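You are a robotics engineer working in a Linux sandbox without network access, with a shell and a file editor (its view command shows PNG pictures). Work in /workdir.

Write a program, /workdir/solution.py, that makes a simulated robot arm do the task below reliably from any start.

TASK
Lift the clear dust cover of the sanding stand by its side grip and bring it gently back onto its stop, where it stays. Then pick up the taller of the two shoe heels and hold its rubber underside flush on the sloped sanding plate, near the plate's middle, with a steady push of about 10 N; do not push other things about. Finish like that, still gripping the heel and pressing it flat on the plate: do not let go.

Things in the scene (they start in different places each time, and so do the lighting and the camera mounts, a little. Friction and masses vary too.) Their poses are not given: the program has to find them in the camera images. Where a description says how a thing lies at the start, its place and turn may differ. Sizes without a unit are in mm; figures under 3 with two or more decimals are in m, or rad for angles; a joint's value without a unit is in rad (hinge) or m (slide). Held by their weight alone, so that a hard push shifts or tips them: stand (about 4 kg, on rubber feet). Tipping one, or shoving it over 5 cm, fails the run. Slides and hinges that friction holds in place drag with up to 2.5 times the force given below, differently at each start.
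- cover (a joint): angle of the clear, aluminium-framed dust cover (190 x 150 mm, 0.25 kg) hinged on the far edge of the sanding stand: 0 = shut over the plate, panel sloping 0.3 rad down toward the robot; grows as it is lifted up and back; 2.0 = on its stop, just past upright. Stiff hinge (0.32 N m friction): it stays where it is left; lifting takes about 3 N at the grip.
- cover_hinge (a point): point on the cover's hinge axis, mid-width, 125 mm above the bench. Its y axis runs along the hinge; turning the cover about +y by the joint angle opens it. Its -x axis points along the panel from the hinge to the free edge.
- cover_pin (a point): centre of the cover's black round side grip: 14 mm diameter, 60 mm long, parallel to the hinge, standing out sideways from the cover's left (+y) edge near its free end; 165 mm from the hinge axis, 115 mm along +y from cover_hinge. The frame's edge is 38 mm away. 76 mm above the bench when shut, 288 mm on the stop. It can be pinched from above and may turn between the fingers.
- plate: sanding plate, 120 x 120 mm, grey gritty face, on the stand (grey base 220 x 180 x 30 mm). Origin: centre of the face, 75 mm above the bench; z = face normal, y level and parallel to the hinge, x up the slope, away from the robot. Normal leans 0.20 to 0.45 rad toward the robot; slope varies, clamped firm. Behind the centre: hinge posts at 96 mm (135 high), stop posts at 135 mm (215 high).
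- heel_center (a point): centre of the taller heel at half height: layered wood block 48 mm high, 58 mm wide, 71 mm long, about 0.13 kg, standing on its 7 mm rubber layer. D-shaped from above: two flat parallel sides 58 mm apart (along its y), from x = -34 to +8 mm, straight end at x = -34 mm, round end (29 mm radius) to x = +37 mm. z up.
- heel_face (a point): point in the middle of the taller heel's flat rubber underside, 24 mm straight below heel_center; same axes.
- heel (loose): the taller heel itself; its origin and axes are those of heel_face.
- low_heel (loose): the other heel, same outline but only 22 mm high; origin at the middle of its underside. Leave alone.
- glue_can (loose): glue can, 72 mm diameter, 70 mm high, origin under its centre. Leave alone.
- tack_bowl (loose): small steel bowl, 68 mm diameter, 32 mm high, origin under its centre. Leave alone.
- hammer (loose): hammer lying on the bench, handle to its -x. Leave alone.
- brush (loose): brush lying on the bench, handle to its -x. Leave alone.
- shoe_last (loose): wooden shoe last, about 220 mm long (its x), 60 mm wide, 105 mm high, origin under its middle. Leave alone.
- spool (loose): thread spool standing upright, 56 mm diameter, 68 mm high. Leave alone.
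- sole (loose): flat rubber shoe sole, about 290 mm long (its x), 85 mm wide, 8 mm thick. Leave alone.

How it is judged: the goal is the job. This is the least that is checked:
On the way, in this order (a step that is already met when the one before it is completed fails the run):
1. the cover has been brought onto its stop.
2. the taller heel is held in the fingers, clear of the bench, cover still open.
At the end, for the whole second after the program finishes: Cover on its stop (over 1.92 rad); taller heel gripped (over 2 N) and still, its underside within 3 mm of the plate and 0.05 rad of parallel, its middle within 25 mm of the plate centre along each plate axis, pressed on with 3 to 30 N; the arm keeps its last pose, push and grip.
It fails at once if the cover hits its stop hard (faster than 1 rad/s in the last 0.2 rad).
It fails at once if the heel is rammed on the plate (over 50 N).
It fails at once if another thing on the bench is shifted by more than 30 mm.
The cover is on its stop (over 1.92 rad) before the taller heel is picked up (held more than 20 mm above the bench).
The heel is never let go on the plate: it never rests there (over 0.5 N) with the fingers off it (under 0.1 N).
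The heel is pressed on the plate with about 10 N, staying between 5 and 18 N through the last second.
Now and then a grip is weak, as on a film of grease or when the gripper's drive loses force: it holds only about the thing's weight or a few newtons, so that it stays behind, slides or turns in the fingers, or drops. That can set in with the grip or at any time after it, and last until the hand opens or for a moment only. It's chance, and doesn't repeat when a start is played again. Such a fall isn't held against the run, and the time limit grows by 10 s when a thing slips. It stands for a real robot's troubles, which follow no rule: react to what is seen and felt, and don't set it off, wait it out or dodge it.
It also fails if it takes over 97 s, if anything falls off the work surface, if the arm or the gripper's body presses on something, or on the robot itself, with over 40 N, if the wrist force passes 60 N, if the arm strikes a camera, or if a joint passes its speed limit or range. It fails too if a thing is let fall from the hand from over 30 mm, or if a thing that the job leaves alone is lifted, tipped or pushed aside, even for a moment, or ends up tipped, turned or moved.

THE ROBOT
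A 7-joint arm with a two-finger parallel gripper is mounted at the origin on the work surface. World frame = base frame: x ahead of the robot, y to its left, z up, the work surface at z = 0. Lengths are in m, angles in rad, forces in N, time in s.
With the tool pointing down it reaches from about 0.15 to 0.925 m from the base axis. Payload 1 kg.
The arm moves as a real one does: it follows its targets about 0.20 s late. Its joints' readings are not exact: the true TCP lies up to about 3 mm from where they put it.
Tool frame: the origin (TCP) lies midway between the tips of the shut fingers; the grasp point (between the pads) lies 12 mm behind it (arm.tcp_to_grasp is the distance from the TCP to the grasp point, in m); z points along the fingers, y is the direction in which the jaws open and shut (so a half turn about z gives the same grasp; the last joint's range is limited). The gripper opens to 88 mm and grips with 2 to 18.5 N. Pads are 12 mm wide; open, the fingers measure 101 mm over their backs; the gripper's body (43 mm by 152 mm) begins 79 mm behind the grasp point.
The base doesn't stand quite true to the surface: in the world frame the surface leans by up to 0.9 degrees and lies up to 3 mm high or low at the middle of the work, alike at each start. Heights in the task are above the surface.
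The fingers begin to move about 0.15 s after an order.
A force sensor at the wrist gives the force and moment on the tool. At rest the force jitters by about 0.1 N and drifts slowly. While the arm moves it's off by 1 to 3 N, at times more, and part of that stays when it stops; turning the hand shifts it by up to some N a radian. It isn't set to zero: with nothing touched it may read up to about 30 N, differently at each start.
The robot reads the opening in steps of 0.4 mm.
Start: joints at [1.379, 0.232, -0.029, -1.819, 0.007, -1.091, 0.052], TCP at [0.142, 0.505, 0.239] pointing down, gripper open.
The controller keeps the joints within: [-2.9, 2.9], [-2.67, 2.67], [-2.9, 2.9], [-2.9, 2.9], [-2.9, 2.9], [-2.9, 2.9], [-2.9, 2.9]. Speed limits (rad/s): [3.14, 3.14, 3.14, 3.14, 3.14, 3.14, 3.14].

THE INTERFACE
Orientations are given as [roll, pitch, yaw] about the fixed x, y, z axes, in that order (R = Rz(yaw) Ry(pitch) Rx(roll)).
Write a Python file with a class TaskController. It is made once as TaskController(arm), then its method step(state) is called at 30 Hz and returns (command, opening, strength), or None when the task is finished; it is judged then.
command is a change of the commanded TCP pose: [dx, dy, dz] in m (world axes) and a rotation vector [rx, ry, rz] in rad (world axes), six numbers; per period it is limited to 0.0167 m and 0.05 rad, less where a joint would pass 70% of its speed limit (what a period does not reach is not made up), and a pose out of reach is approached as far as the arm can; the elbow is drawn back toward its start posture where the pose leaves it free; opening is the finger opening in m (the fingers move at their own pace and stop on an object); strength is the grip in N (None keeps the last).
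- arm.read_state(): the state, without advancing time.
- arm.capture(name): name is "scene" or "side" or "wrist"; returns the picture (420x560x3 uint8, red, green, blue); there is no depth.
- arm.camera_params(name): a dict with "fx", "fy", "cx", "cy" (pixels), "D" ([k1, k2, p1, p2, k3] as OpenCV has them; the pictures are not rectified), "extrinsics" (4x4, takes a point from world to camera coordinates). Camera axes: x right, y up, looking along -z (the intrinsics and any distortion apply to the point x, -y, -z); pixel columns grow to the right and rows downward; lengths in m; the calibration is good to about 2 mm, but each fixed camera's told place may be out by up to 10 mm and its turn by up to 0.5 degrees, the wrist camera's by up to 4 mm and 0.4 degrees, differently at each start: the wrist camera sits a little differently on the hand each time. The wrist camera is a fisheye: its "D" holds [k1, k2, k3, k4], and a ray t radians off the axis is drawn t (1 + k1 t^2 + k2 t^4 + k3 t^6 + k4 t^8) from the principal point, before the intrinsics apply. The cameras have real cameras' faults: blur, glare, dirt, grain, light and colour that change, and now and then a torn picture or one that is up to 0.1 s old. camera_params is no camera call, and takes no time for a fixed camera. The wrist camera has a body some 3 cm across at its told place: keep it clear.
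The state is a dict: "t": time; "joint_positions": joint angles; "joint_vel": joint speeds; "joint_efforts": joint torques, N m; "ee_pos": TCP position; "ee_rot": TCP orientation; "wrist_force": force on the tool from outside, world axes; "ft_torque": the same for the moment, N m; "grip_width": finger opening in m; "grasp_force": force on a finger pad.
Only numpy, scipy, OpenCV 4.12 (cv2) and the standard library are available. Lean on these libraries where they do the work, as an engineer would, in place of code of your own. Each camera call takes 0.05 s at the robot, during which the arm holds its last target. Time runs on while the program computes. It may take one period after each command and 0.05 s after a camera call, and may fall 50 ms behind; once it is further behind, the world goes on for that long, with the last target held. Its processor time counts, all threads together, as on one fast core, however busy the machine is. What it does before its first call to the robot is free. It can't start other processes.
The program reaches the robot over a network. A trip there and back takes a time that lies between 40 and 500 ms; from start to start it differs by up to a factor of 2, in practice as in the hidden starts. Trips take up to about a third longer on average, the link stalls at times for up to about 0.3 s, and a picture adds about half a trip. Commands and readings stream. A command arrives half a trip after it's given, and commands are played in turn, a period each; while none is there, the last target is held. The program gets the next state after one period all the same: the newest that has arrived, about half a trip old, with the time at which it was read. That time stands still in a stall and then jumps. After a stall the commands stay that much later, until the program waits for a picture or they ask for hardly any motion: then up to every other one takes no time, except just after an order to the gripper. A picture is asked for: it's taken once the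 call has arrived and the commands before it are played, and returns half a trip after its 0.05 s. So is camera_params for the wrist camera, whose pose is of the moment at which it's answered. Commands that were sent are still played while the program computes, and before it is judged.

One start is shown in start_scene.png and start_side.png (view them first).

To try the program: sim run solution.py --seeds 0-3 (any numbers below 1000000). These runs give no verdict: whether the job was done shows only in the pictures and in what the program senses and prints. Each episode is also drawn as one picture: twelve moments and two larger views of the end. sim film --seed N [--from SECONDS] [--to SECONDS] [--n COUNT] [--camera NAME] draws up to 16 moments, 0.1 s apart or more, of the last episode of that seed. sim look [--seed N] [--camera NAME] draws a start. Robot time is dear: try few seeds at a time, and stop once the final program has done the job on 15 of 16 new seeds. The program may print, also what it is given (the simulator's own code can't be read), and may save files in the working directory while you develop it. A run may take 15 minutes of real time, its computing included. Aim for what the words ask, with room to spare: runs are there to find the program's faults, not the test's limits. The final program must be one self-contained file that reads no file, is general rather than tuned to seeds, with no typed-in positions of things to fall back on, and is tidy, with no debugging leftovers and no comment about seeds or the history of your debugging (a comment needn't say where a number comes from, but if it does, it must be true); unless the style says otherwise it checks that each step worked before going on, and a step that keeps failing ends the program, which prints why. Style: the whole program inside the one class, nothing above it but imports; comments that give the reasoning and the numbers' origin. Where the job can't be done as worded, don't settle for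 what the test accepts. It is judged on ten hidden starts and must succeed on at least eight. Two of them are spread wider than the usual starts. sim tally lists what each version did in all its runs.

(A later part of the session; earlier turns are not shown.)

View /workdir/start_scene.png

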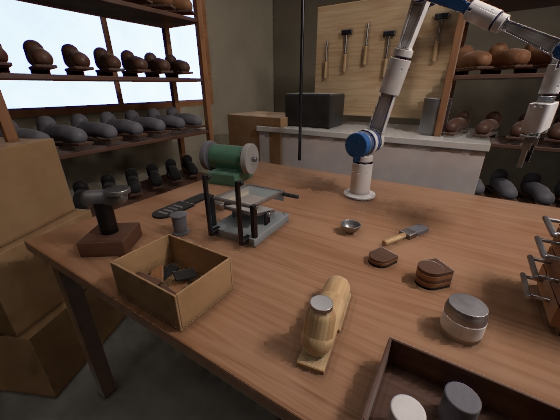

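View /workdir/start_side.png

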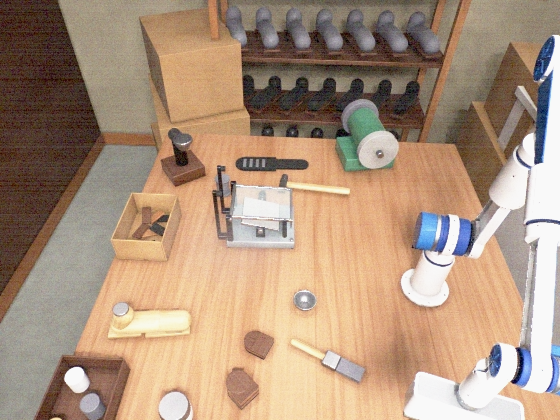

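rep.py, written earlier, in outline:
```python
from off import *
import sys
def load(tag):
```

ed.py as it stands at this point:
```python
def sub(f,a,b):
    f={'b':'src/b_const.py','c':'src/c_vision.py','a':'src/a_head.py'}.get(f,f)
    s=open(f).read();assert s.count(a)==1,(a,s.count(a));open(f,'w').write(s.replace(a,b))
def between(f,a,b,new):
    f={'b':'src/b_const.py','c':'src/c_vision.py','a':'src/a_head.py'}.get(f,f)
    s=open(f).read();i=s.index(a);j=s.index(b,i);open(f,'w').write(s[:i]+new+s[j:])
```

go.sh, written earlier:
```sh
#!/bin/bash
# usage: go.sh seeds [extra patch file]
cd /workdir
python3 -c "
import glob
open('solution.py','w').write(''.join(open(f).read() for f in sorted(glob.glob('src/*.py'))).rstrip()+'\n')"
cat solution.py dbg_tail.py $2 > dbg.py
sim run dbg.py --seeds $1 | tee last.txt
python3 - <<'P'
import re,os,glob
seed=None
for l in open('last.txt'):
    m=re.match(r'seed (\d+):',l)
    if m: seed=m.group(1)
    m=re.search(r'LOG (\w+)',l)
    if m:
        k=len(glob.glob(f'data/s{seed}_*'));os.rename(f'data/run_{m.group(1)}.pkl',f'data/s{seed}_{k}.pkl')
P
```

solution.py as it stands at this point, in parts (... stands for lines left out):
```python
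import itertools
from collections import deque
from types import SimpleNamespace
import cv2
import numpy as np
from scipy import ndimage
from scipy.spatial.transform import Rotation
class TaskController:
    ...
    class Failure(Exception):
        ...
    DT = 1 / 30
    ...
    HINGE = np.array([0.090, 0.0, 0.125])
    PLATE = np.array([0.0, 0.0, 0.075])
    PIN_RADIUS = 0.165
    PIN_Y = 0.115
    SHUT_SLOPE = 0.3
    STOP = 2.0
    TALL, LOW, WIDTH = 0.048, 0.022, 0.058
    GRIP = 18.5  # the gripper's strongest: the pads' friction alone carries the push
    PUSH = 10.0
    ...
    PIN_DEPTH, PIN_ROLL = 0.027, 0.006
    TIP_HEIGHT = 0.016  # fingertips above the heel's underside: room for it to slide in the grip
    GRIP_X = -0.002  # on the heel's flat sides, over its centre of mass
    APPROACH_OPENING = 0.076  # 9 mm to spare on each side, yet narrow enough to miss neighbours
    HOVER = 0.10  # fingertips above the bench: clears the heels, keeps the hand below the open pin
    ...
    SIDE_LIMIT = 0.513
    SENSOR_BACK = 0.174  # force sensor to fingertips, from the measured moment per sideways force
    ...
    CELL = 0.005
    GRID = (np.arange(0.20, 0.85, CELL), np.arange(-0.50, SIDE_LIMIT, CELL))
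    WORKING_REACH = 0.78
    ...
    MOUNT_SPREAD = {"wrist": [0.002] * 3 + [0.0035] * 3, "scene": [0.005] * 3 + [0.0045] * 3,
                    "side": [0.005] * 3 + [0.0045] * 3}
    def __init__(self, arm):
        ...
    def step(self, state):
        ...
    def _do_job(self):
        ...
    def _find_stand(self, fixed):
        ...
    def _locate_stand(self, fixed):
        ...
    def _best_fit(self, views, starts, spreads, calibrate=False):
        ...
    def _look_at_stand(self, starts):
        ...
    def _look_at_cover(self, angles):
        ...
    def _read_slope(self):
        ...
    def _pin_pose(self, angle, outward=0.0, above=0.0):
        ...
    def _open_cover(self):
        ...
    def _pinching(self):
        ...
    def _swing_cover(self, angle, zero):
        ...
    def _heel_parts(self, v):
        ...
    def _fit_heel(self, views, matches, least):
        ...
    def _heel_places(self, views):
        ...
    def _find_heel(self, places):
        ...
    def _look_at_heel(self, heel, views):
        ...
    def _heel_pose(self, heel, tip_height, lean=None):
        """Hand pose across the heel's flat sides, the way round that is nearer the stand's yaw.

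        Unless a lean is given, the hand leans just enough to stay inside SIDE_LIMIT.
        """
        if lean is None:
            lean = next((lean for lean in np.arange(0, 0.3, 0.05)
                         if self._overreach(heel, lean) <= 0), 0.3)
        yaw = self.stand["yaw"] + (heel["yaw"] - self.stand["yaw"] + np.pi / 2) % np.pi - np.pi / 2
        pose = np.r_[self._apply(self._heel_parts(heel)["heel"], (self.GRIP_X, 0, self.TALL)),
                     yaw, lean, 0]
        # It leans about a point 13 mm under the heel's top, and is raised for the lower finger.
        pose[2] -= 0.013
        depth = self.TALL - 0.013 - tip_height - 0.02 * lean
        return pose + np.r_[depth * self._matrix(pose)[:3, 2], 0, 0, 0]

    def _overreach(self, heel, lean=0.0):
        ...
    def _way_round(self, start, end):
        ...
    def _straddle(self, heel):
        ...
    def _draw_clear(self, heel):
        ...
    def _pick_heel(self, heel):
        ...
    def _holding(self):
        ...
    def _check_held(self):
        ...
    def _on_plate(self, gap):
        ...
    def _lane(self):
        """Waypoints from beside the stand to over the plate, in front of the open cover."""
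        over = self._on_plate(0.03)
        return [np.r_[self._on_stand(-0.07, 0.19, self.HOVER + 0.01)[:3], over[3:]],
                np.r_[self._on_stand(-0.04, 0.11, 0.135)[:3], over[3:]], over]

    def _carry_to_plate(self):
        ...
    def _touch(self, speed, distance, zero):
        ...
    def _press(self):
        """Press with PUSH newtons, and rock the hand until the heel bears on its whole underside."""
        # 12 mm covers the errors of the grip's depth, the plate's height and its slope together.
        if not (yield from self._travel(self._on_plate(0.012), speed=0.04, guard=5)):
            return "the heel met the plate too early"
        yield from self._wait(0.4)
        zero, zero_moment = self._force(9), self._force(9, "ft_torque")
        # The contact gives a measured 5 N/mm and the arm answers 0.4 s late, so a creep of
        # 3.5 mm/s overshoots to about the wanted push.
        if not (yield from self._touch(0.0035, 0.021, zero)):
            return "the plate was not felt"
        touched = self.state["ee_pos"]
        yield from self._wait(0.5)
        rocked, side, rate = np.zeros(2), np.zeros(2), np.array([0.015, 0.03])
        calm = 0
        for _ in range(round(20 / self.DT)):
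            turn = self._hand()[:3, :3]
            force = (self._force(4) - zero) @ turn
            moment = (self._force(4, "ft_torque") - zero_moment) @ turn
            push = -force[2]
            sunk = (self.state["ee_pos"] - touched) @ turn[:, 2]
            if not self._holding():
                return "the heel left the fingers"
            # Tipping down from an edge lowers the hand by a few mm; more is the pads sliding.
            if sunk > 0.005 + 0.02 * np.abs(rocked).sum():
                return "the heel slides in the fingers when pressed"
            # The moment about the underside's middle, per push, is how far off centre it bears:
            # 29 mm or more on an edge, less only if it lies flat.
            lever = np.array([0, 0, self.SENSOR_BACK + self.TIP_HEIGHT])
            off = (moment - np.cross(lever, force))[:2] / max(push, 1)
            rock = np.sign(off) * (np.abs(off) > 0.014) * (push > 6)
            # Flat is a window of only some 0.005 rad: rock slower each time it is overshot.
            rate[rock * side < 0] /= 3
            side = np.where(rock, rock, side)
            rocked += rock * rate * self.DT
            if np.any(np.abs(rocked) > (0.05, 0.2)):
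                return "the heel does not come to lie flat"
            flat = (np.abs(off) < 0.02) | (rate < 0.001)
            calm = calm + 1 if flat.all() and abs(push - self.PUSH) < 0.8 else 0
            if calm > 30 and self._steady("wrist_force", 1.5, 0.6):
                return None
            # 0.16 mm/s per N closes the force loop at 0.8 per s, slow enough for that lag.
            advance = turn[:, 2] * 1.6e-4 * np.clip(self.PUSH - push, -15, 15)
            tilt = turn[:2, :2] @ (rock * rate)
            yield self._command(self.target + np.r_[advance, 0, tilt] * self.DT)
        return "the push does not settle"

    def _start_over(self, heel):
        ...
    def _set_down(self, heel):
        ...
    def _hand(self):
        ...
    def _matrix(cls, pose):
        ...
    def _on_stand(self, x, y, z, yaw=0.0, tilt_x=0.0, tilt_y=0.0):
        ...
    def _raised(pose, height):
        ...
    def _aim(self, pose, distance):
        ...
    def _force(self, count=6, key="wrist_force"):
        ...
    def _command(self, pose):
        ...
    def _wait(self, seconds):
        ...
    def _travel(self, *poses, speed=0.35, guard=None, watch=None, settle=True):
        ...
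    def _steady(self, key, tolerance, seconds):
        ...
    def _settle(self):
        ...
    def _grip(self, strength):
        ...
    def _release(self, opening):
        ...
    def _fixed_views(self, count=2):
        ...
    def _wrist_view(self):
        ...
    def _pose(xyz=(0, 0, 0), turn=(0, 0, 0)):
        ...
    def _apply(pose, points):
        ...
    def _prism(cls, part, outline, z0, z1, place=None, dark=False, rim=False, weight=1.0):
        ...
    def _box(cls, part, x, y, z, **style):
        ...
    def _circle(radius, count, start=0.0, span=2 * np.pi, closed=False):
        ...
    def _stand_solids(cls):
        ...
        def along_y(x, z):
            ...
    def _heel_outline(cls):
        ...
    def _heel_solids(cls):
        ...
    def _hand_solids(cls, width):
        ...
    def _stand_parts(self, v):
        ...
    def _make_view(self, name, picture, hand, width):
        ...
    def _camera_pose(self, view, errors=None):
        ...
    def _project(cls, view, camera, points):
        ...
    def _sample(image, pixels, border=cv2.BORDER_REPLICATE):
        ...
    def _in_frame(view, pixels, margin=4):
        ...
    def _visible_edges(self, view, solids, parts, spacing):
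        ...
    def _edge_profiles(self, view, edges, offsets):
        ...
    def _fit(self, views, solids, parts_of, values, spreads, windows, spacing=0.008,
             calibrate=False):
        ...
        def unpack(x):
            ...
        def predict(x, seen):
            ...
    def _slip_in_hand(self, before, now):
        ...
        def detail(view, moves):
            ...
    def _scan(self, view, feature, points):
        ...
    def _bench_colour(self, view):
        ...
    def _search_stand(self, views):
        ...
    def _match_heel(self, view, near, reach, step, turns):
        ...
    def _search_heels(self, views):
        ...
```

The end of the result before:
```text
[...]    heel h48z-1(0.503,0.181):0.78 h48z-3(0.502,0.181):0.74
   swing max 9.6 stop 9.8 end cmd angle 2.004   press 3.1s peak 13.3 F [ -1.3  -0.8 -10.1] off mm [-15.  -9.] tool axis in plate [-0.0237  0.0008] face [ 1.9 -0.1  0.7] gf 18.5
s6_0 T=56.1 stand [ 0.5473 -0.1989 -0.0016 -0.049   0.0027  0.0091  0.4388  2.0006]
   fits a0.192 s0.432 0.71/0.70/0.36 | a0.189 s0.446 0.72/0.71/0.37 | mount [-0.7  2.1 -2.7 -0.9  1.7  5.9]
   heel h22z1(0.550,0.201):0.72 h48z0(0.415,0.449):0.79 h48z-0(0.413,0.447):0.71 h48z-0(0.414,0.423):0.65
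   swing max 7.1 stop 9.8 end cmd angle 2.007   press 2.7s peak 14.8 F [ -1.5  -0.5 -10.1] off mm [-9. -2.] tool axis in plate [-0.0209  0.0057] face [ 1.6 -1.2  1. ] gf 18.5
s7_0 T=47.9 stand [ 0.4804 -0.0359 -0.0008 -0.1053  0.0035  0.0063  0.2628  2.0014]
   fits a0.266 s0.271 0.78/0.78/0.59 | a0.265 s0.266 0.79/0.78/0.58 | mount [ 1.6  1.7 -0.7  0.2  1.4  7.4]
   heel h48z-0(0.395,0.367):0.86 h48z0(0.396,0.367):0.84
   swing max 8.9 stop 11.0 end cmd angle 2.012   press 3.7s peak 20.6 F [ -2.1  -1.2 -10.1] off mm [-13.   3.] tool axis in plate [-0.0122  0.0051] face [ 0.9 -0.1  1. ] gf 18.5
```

```bash
cd /workdir; cat > pr.py <<'E'
from rep import *
ims=[]
for tag in sys.argv[1:]:
    d=pickle.load(open(f'data/{tag}.pkl','rb'));L=d['L'];N=d['notes']
    X=[l for l in L if '_press' in l[2] and l[0]['t']>N['t']+1]
    t=np.array([l[0]['t'] for l in X]);R=np.array([hand(l[0])[:3,:3] for l in X])
    F=np.einsum('nij,ni->nj',R,np.array([l[0]['wrist_force'] for l in X])-N['zero']);T=np.einsum('nij,ni->nj',R,np.array([l[0]['ft_torque'] for l in X])-N['zt'])
    off=((T-np.cross([0,0,.19],F))[:,:2]/np.maximum(-F[:,2:],3)*1000).clip(-40,40)
    tg=np.array([l[1] for l in X])
    plot({tag+' F':F,'off':off,'tilt cmd':tg[:,4:]-tg[0,4:]},t,'x.png',H=170,W=700);ims.append(cv2.imread('x.png'))
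    Q=np.array([l[0]['joint_positions'] for l in L]);v=np.abs([l[0]['joint_vel'] for l in L]);k=v.max(1).argmax()
    print(tag,Q[-1],'q6 max',Q[:,5].max().round(2),'absmax',np.abs(Q).max(0).round(1),'fastest',L[k][2][1:],v[k].round(1))
cv2.imwrite('o1.png',mont(ims,3))
E
python3 pr.py s122_1 s177_1 s4_0 s5_0 s6_0 s7_0
```

View /workdir/o1.png

```text
s122_1 [-0.0986  0.4119 -0.0365 -2.0531  0.0826 -0.2843 -0.0867] q6 max -0.27 absmax [1.4 0.6 0.6 2.2 0.5 1.5 2.4] fastest ['_find_heel', '_travel'] [0.4 0.  0.1 0.1 0.3 0.1 1.5]
s177_1 [-0.7631  0.3389  0.1343 -2.1143  0.4862 -0.4179 -1.0781] q6 max -0.3 absmax [1.4 0.6 1.  2.4 0.6 1.4 2. ] fastest ['_carry_to_plate', '_travel'] [1.  0.  0.1 0.  1.  0.  2.1]
s4_0 [-0.0422  0.3644 -0.089  -2.1205  0.0432 -0.312   0.0054] q6 max -0.3 absmax [1.4 0.6 0.6 2.1 0.5 1.5 1.4] fastest ['_find_heel', '_travel'] [0.3 0.1 0.  0.3 0.3 0.1 1.4]
s5_0 [ 0.0915  0.3761 -0.0698 -2.0561  0.0067 -0.4936  0.1056] q6 max -0.49 absmax [1.4 0.5 0.5 2.1 0.5 1.5 1.3] fastest ['_find_heel', '_travel'] [0.1 0.1 0.  0.1 0.3 0.1 1.1]
s6_0 [-0.5012  0.3458  0.1566 -2.134   0.3296 -0.2476 -0.6181] q6 max -0.23 absmax [1.4 0.6 0.7 2.3 0.5 1.4 1.7] fastest ['_find_heel', '_travel'] [0.2 0.  0.  0.1 0.4 0.  1.3]
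s7_0 [ 0.1257  0.2676 -0.1308 -2.2371  0.0085 -0.3726  0.1019] q6 max -0.37 absmax [1.4 0.5 0.5 2.2 0.5 1.5 1.3] fastest ['_find_heel', '_travel'] [0.1 0.  0.  0.1 0.3 0.1 1.1]
```

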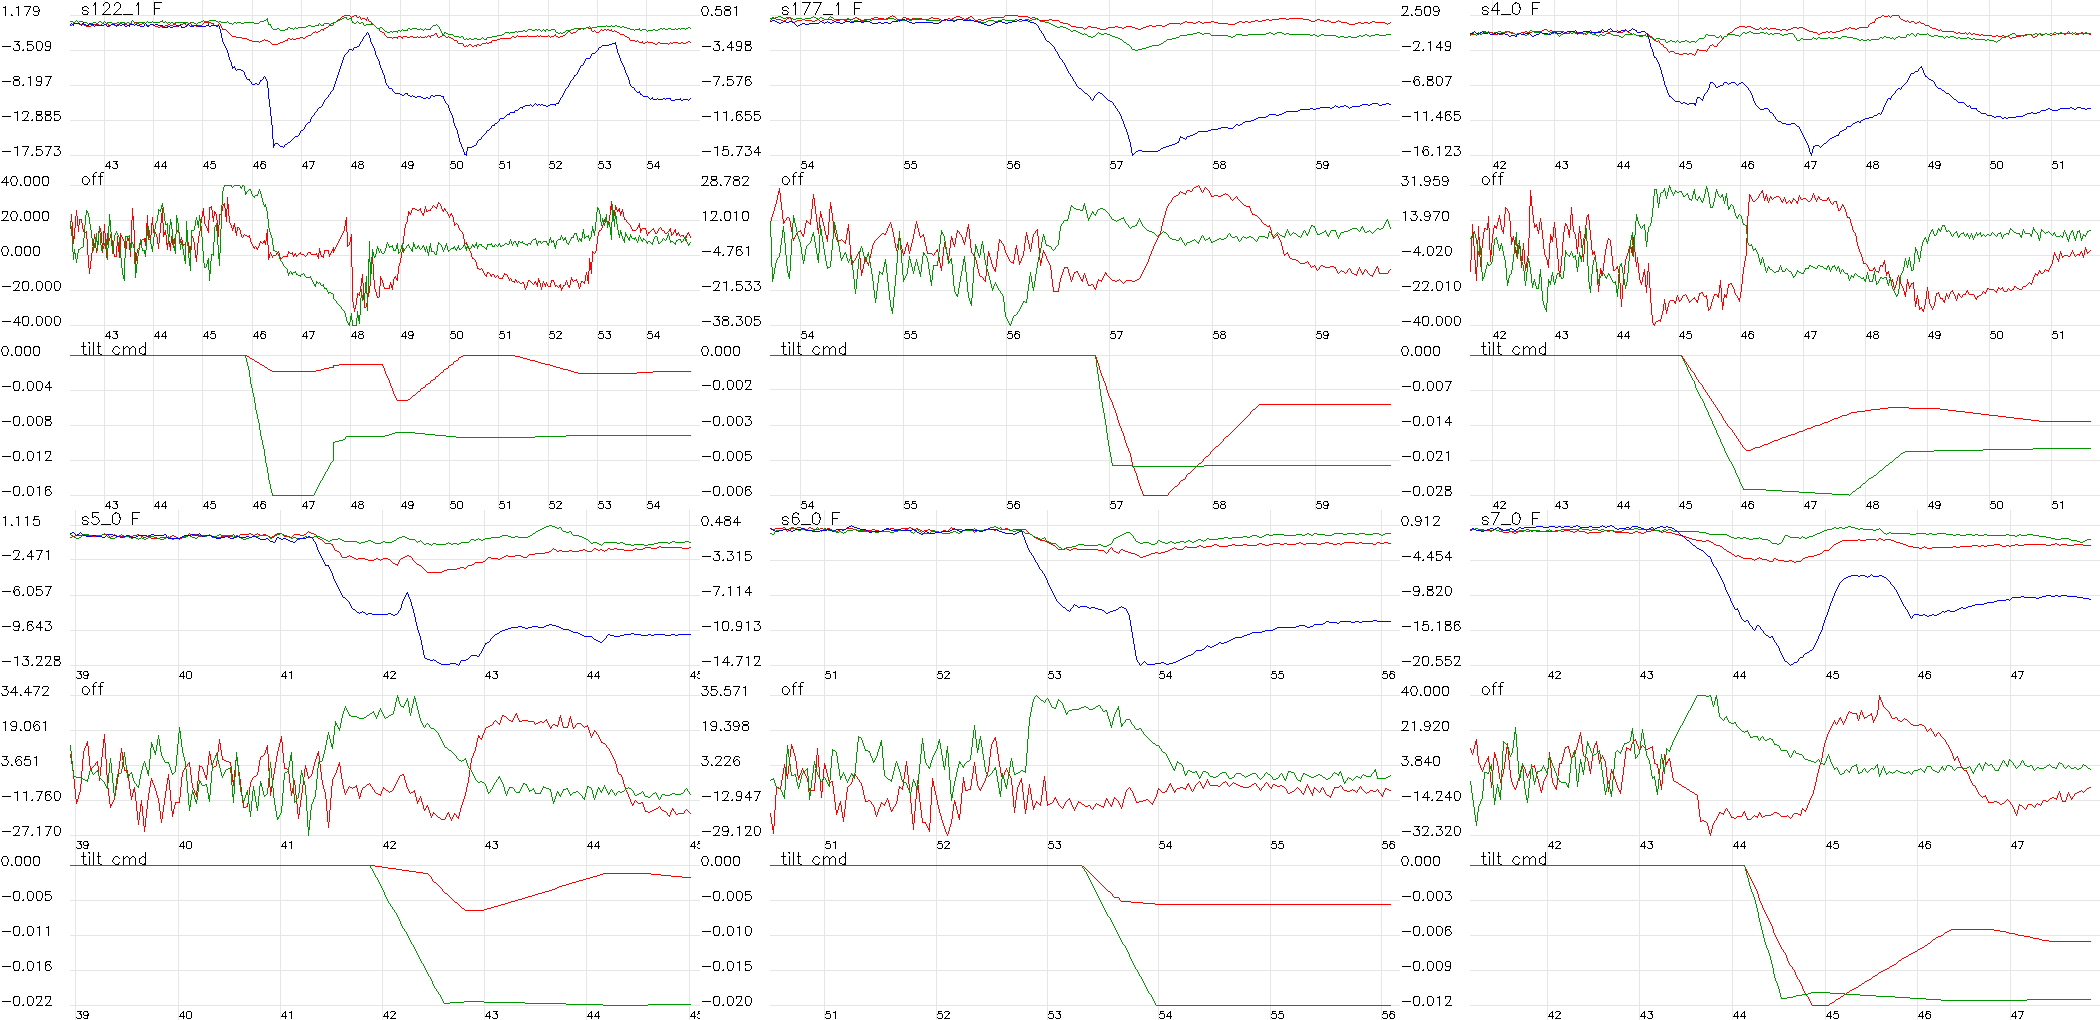

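```bash
cd /workdir; python3 - <<'E'
from ed import *
between('b','            rock = np.sign(off)','        return "the push does not settle"','''            # Both tolerances widen once they are met, so that noise does not restart the motion.
            tipped = (np.abs(off) > (0.021 if calm else 0.016)) & (rate > 0.0006)
            wrong_push = abs(push - self.PUSH) > (1.2 if calm else 0.5)
            # The joints stick and slip by some N as they move, so the job is done only when
            # all has stayed well for over a second with the target at rest.
            calm = 0 if tipped.any() or wrong_push else calm + 1
            if calm > 40 and self._steady("wrist_force", 1.5, 0.6):
                return None
            rock = np.sign(off) * tipped * (push > 6)
            # Flat is a window of only some 0.005 rad: rock slower each time it is overshot.
            rate[rock * side < 0] /= 3
            side = np.where(rock, rock, side)
            rocked += rock * rate * self.DT
            if np.any(np.abs(rocked) > (0.05, 0.25)):
                return "the heel does not come to lie flat"
            # 0.16 mm/s per N closes the force loop at 0.8 per s, slow enough for that lag.
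            advance = turn[:, 2] * 1.6e-4 * np.clip(self.PUSH - push, -15, 15) * (not calm)
            tilt = turn[:2, :2] @ (rock * rate)
            yield self._command(self.target + np.r_[advance, 0, tilt] * self.DT)
''')
sub('b','np.array([0.015, 0.03])','np.array([0.008, 0.025])')
sub('b','self._touch(0.0035, 0.021, zero)','self._touch(0.003, 0.021, zero)')
sub('b','3.5 mm/s overshoots to about the wanted push','3 mm/s overshoots to a little under the wanted push')
sub('b','''                     yaw, lean, 0]''','''                     yaw, self.stand["lean_x"] + lean, self.stand["lean_y"]]''')
sub('b','''        return [np.r_[self._on_stand(-0.07, 0.19, self.HOVER + 0.01)[:3], over[3:]],
                np.r_[self._on_stand(-0.04, 0.11, 0.135)[:3], over[3:]], over]''','''        # The hand tilts late: tilted near the base, the wrist is almost straight, thus singular.
        return [self._on_stand(-0.07, 0.19, self.HOVER + 0.01),
                np.r_[self._on_stand(-0.04, 0.11, 0.135)[:4], over[4:] / 3], over]''')
E
cat > patch_sing.py <<'E'
    def _do_job(s):
        s.opening=.058
        for x,y,yaw in((.42,.0,0),(.42,-.03,.3),(.40,.05,-.25)):
            s.stand=dict(x=x,y=y,z=0,yaw=yaw,lean_x=0,lean_y=0,slope=.47,angle=2)
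            yield from s._travel(np.array([.4,.3,.24,0,0,0]),np.array([.45,.3,.12,0,0,0]))
            n=len(s.L)
            yield from s._travel(*s._lane(),speed=.25);yield from s._travel(s._on_plate(0),speed=.04)
            yield from s._travel(s.target+[0,0,0,0,.02,-.03],speed=.04)
            L=s.L[n:];print(s.state['t'],s.state['joint_positions'],np.abs([l[0]['joint_vel'] for l in L]).max(0),s.state['ee_pos']-s.target[:3])
            yield from s._travel(*s._lane()[::-1],speed=.25)
E
./go.sh 2 patch_sing.py
```

```text
seed 2: ran (33.68 s)
  peaks (forces smoothed over 0.04 s; joint_speed as a share of its limit): {'wrist_N': 0.97, 'joint_speed': 0.68}
  printed:
    7.3417 [ 0.2953  0.15   -0.2081 -2.5148 -0.0441  0.0127  0.1408] [0.3947 0.3371 0.3616 0.5313 0.4567 1.0143 0.2815] [ 0.0006  0.0004 -0.    ]
    17.9083 [-0.2376  0.1413  0.0215 -2.4383  1.0959 -0.2723 -1.543 ] [0.7341 0.36   0.3125 0.527  1.4348 0.6814 2.0094] [-0.0005 -0.0002 -0.0011]
    28.3417 [ 0.6477  0.1682 -0.4047 -2.5707 -1.7532 -0.1496  2.2351] [0.4375 0.3524 0.6111 0.6461 1.8718 0.7629 1.4837] [ 0.0001  0.0002 -0.    ]
    Done: cover on its stop, heel pressed flush on the plate.
    LOG d26a9c
seed 2 drawn, picture: /workdir/pics/film_32_2.png
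1 run
```

```bash
cd /workdir; cat > patch_f.py <<'E'

_Dbg=TaskController
class TaskController(_Dbg):
    def step(s,st):
        r=super().step(st)
        if r is None: return r
        c,o,g=r;names=s.L[-1][2];s.cnt=getattr(s,'cnt',{});s.weak=getattr(s,'weak',False)
        for n in set(names): s.cnt[n]=s.cnt.get(n,0)+1
        if o>0: s.weak=False
        if 'pin' in MODE and '_swing_cover' in names and s.cnt['_swing_cover']==30: s.weak=True
        if 'press' in MODE and '_press' in names and s.cnt['_press']==40: s.weak=True
        if 'drop' in MODE and '_carry_to_plate' in names and 25<=s.cnt['_carry_to_plate']<30: o=.066
        return c,o,(2. if s.weak else g)
E
(cat patch_f.py; echo "MODE=['pin','press']") > pa.py; (cat patch_f.py; echo "MODE=['drop']") > pb.py
./go.sh 8 pa.py; ./go.sh 9 pb.py; python3 summ.py s8_0 s9_0;python3 rep.py s8_0 | head -1;python3 rep.py s9_0 | head -1
```

```text
seed 8: ran (90.52 s, 4.99 s of it while the program computed)
  peaks (forces smoothed over 0.04 s; joint_speed as a share of its limit): {'wrist_N': 14.87, 'joint_speed': 0.4}
  printed:
    Trying again: the cover is at 0.42 rad.
    Trying again: the heel slides in the fingers when pressed.
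    slip 64.2 [-0.006 -0.   ] gf 2.0
    Done: cover on its stop, heel pressed flush on the plate.
    LOG 4cc379
seed 8 drawn, picture: /workdir/pics/film_33_8.png
1 run
seed 9: stopped at 97.01 s: out of time (97.01 s, 8.78 s of it while the program computed)
  peaks (forces smoothed over 0.04 s; joint_speed as a share of its limit): {'wrist_N': 9.08, 'joint_speed': 0.42}
  printed:
    Trying again: the heel left the fingers.
    Trying again: the fingers did not close on the heel's flat sides.
    Trying again: the fingers did not close on the heel's flat sides.
    LOG 8b8755
seed 9 drawn, picture: /workdir/pics/film_34_9.png
1 run
s8_0 T=89.1 stand [ 0.5527 -0.0864 -0.0021  0.1105  0.0044  0.0077  0.4048  2.0041]
   fits a0.121 s0.391 0.78/0.76/0.51 | a0.118 s0.405 0.79/0.76/0.51 | a0.424 s0.406 0.80/0.73/0.50 | mount [ 2.1  2.3 -1.2 -1.3  3.9 12.9]
   heel h48z-2(0.477,0.304):0.82 h48z-3(0.476,0.303):0.79 h48z-2(0.477,0.303):0.83
   swing max 13.6 stop 10.3 end cmd angle 2.005   press 33.8s peak 15.9 F [ -0.9  -1.1 -10.2] off mm [7. 8.] tool axis in plate [-0.0082  0.0065] face [ 0.3 -0.5  0.4] gf 18.5
s9_0 T=95.1 stand [ 0.5864 -0.1585 -0.003   0.1164  0.0062  0.0052  0.358   2.009 ]
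   fits a0.277 s0.349 0.77/0.77/0.57 | a0.276 s0.357 0.78/0.77/0.58 | mount [-1.2  1.4 -2.  -3.5  1.9 10.5]
   heel h22z-1(0.534,0.170):0.77 h48z2(0.503,0.165):0.14 h48z-1(0.532,0.295):0.79 h48z-1(0.532,0.295):0.75 h22z-0(0.533,0.169):0.80 h22z-0(0.496,0.040):0.54 h22z1(0.320,0.341):0.54 h48z0(0.395,0.281):0.22 h22z1(0.533,0.167):0.80 h48z-1(0.518,0.152):0.47 h22z2(0.489,0.018):0.57 h22z1(0.248,-0.498):0.29 h22z-1(0.532,0.168):0.86 h22z0(0.495,0.160):0.33 h22z-1(0.496,0.039):0.53 h22z1(0.320,0.340):0.56 h48z-1(0.504,0.036):0.59 h48z-3(0.503,0.038):0.52 h22z-4(0.505,0.041):0.49 h22z-1(0.505,0.041):0.51 h22z1(0.533,0.167):0.79 h22z-0(0.533,0.157):0.53 h48z-0(0.499,0.037):0.64 h22z-1(0.498,0.036):0.54 h22z1(0.498,0.036):0.52 h22z1(0.533,0.167):0.76 h22z-2(0.518,0.152):0.51 h22z0(0.491,0.025):0.53 h22z1(0.242,-0.492):0.28 h22z-1(0.532,0.168):0.86 h48z-0(0.499,0.040):0.53 h48z-1(0.506,0.051):0.43 h22z2(0.616,0.341):0.43 h48z-2(0.506,0.039):0.59 h48z-3(0.505,0.041):0.52 h22z-3(0.507,0.044):0.48 h22z-1(0.508,0.042):0.51 h22z1(0.533,0.167):0.77 h22z-1(0.518,0.152):0.53 h48z0(0.502,0.039):0.65 h22z-2(0.500,0.039):0.52 h48z7(0.512,0.049):0.41
   swing max 7.3 stop 9.2 end cmd angle 2.009
0.1 _find_stand/_travel | 6.6 _open_cover/_travel | 11.1 _open_cover/_grip | 11.8 _open_cover/_swing_cover | 13.0 _open_cover/_release | 13.6 _open_cover/_travel | 22.6 _open_cover/_grip | 23.2 _open_cover/_swing_cover | 28.4 _open_cover/_release | 28.8 _open_cover/_travel | 30.6 _find_heel/_travel | 35.2 _find_heel/_look_at_heel/_travel | 37.6 _pick_heel/_straddle/_travel | 41.7 _pick_heel/_grip | 42.3 _pick_heel/_travel | 45.3 _carry_to_plate/_travel | 48.3 _press/_travel | 49.8 _press/_wait | 50.2 _press/_touch/_touch | 54.8 _press/_wait | 55.2 _press | 60.8 _start_over/_travel | 64.0 _start_over/_set_down/_travel | 65.9 _start_over/_set_down/_touch/_touch | 66.8 _start_over/_release | 67.2 _start_over/_travel | 68.0 _start_over/_look_at_heel/_travel | 68.5 _pick_heel/_straddle/_travel | 72.5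 _pick_heel/_grip | 73.1 _pick_heel/_travel | 76.0 _carry_to_plate/_travel | 79.0 _press/_travel | 80.5 _press/_wait | 80.9 _press/_touch/_touch | 85.0 _press/_wait | 85.5 _press | 89.1 
0.1 _find_stand/_travel | 7.1 _open_cover/_travel | 11.4 _open_cover/_grip | 12.1 _open_cover/_swing_cover | 17.6 _open_cover/_release | 18.1 _open_cover/_travel | 19.9 _find_heel/_travel | 23.9 _find_heel/_look_at_heel/_travel | 26.8 _pick_heel/_straddle/_travel | 31.0 _pick_heel/_grip | 31.6 _pick_heel/_travel | 34.6 _carry_to_plate/_travel | 36.2 _carry_to_plate/_travel/_travel | 37.5 _start_over/_release | 38.2 _start_over/_travel | 40.0 _start_over/_find_heel/_travel | 51.0 _start_over/_find_heel/_look_at_heel/_travel | 54.1 _pick_heel/_straddle/_travel | 58.3 _pick_heel/_grip | 59.0 _start_over/_release | 59.4 _start_over/_travel | 60.2 _start_over/_look_at_heel/_travel | 62.1 _start_over/_find_heel/_travel | 65.5 _start_over/_find_heel/_look_at_heel/_travel | 69.4 _start_over/_find_heel/_travel | 77.1 _start_over/_find_heel/_look_at_heel/_travel | 80.4 _pick_heel/_straddle/_travel | 84.6 _pick_heel/_grip | 85.3 _start_over/_release | 85.8 _start_over/_travel | 86.5 _start_over/_look_at_heel/_travel | 88.7 _start_over/_find_heel/_travel | 92.1 _start_over/_find_heel/_look_at_heel/_travel
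Traceback (most recent call last):
  File "/workdir/rep.py", line 30, in <module>
    print(f"{f['t']:.1f}",f['views'],fmt({k:f['out'][0][k] for k in f['free']}),'|',fmt(f['out'][1]), f['err']['wrist'] if 'slope' in f['free'] else '')
    ~~~~~^^^^^^^^^^^^^^^^^^^^^^^^^^^^^^^^^^^^^^^^^^^^^^^^^^^^^^^^^^^^^^^^^^^^^^^^^^^^^^^^^^^^^^^^^^^^^^^^^^^^^^^^^^^^^^^^^^^^^^^^^^^^^^^^^^^^^^^^^^^^^^^
BrokenPipeError: [Errno 32] Broken pipe
```

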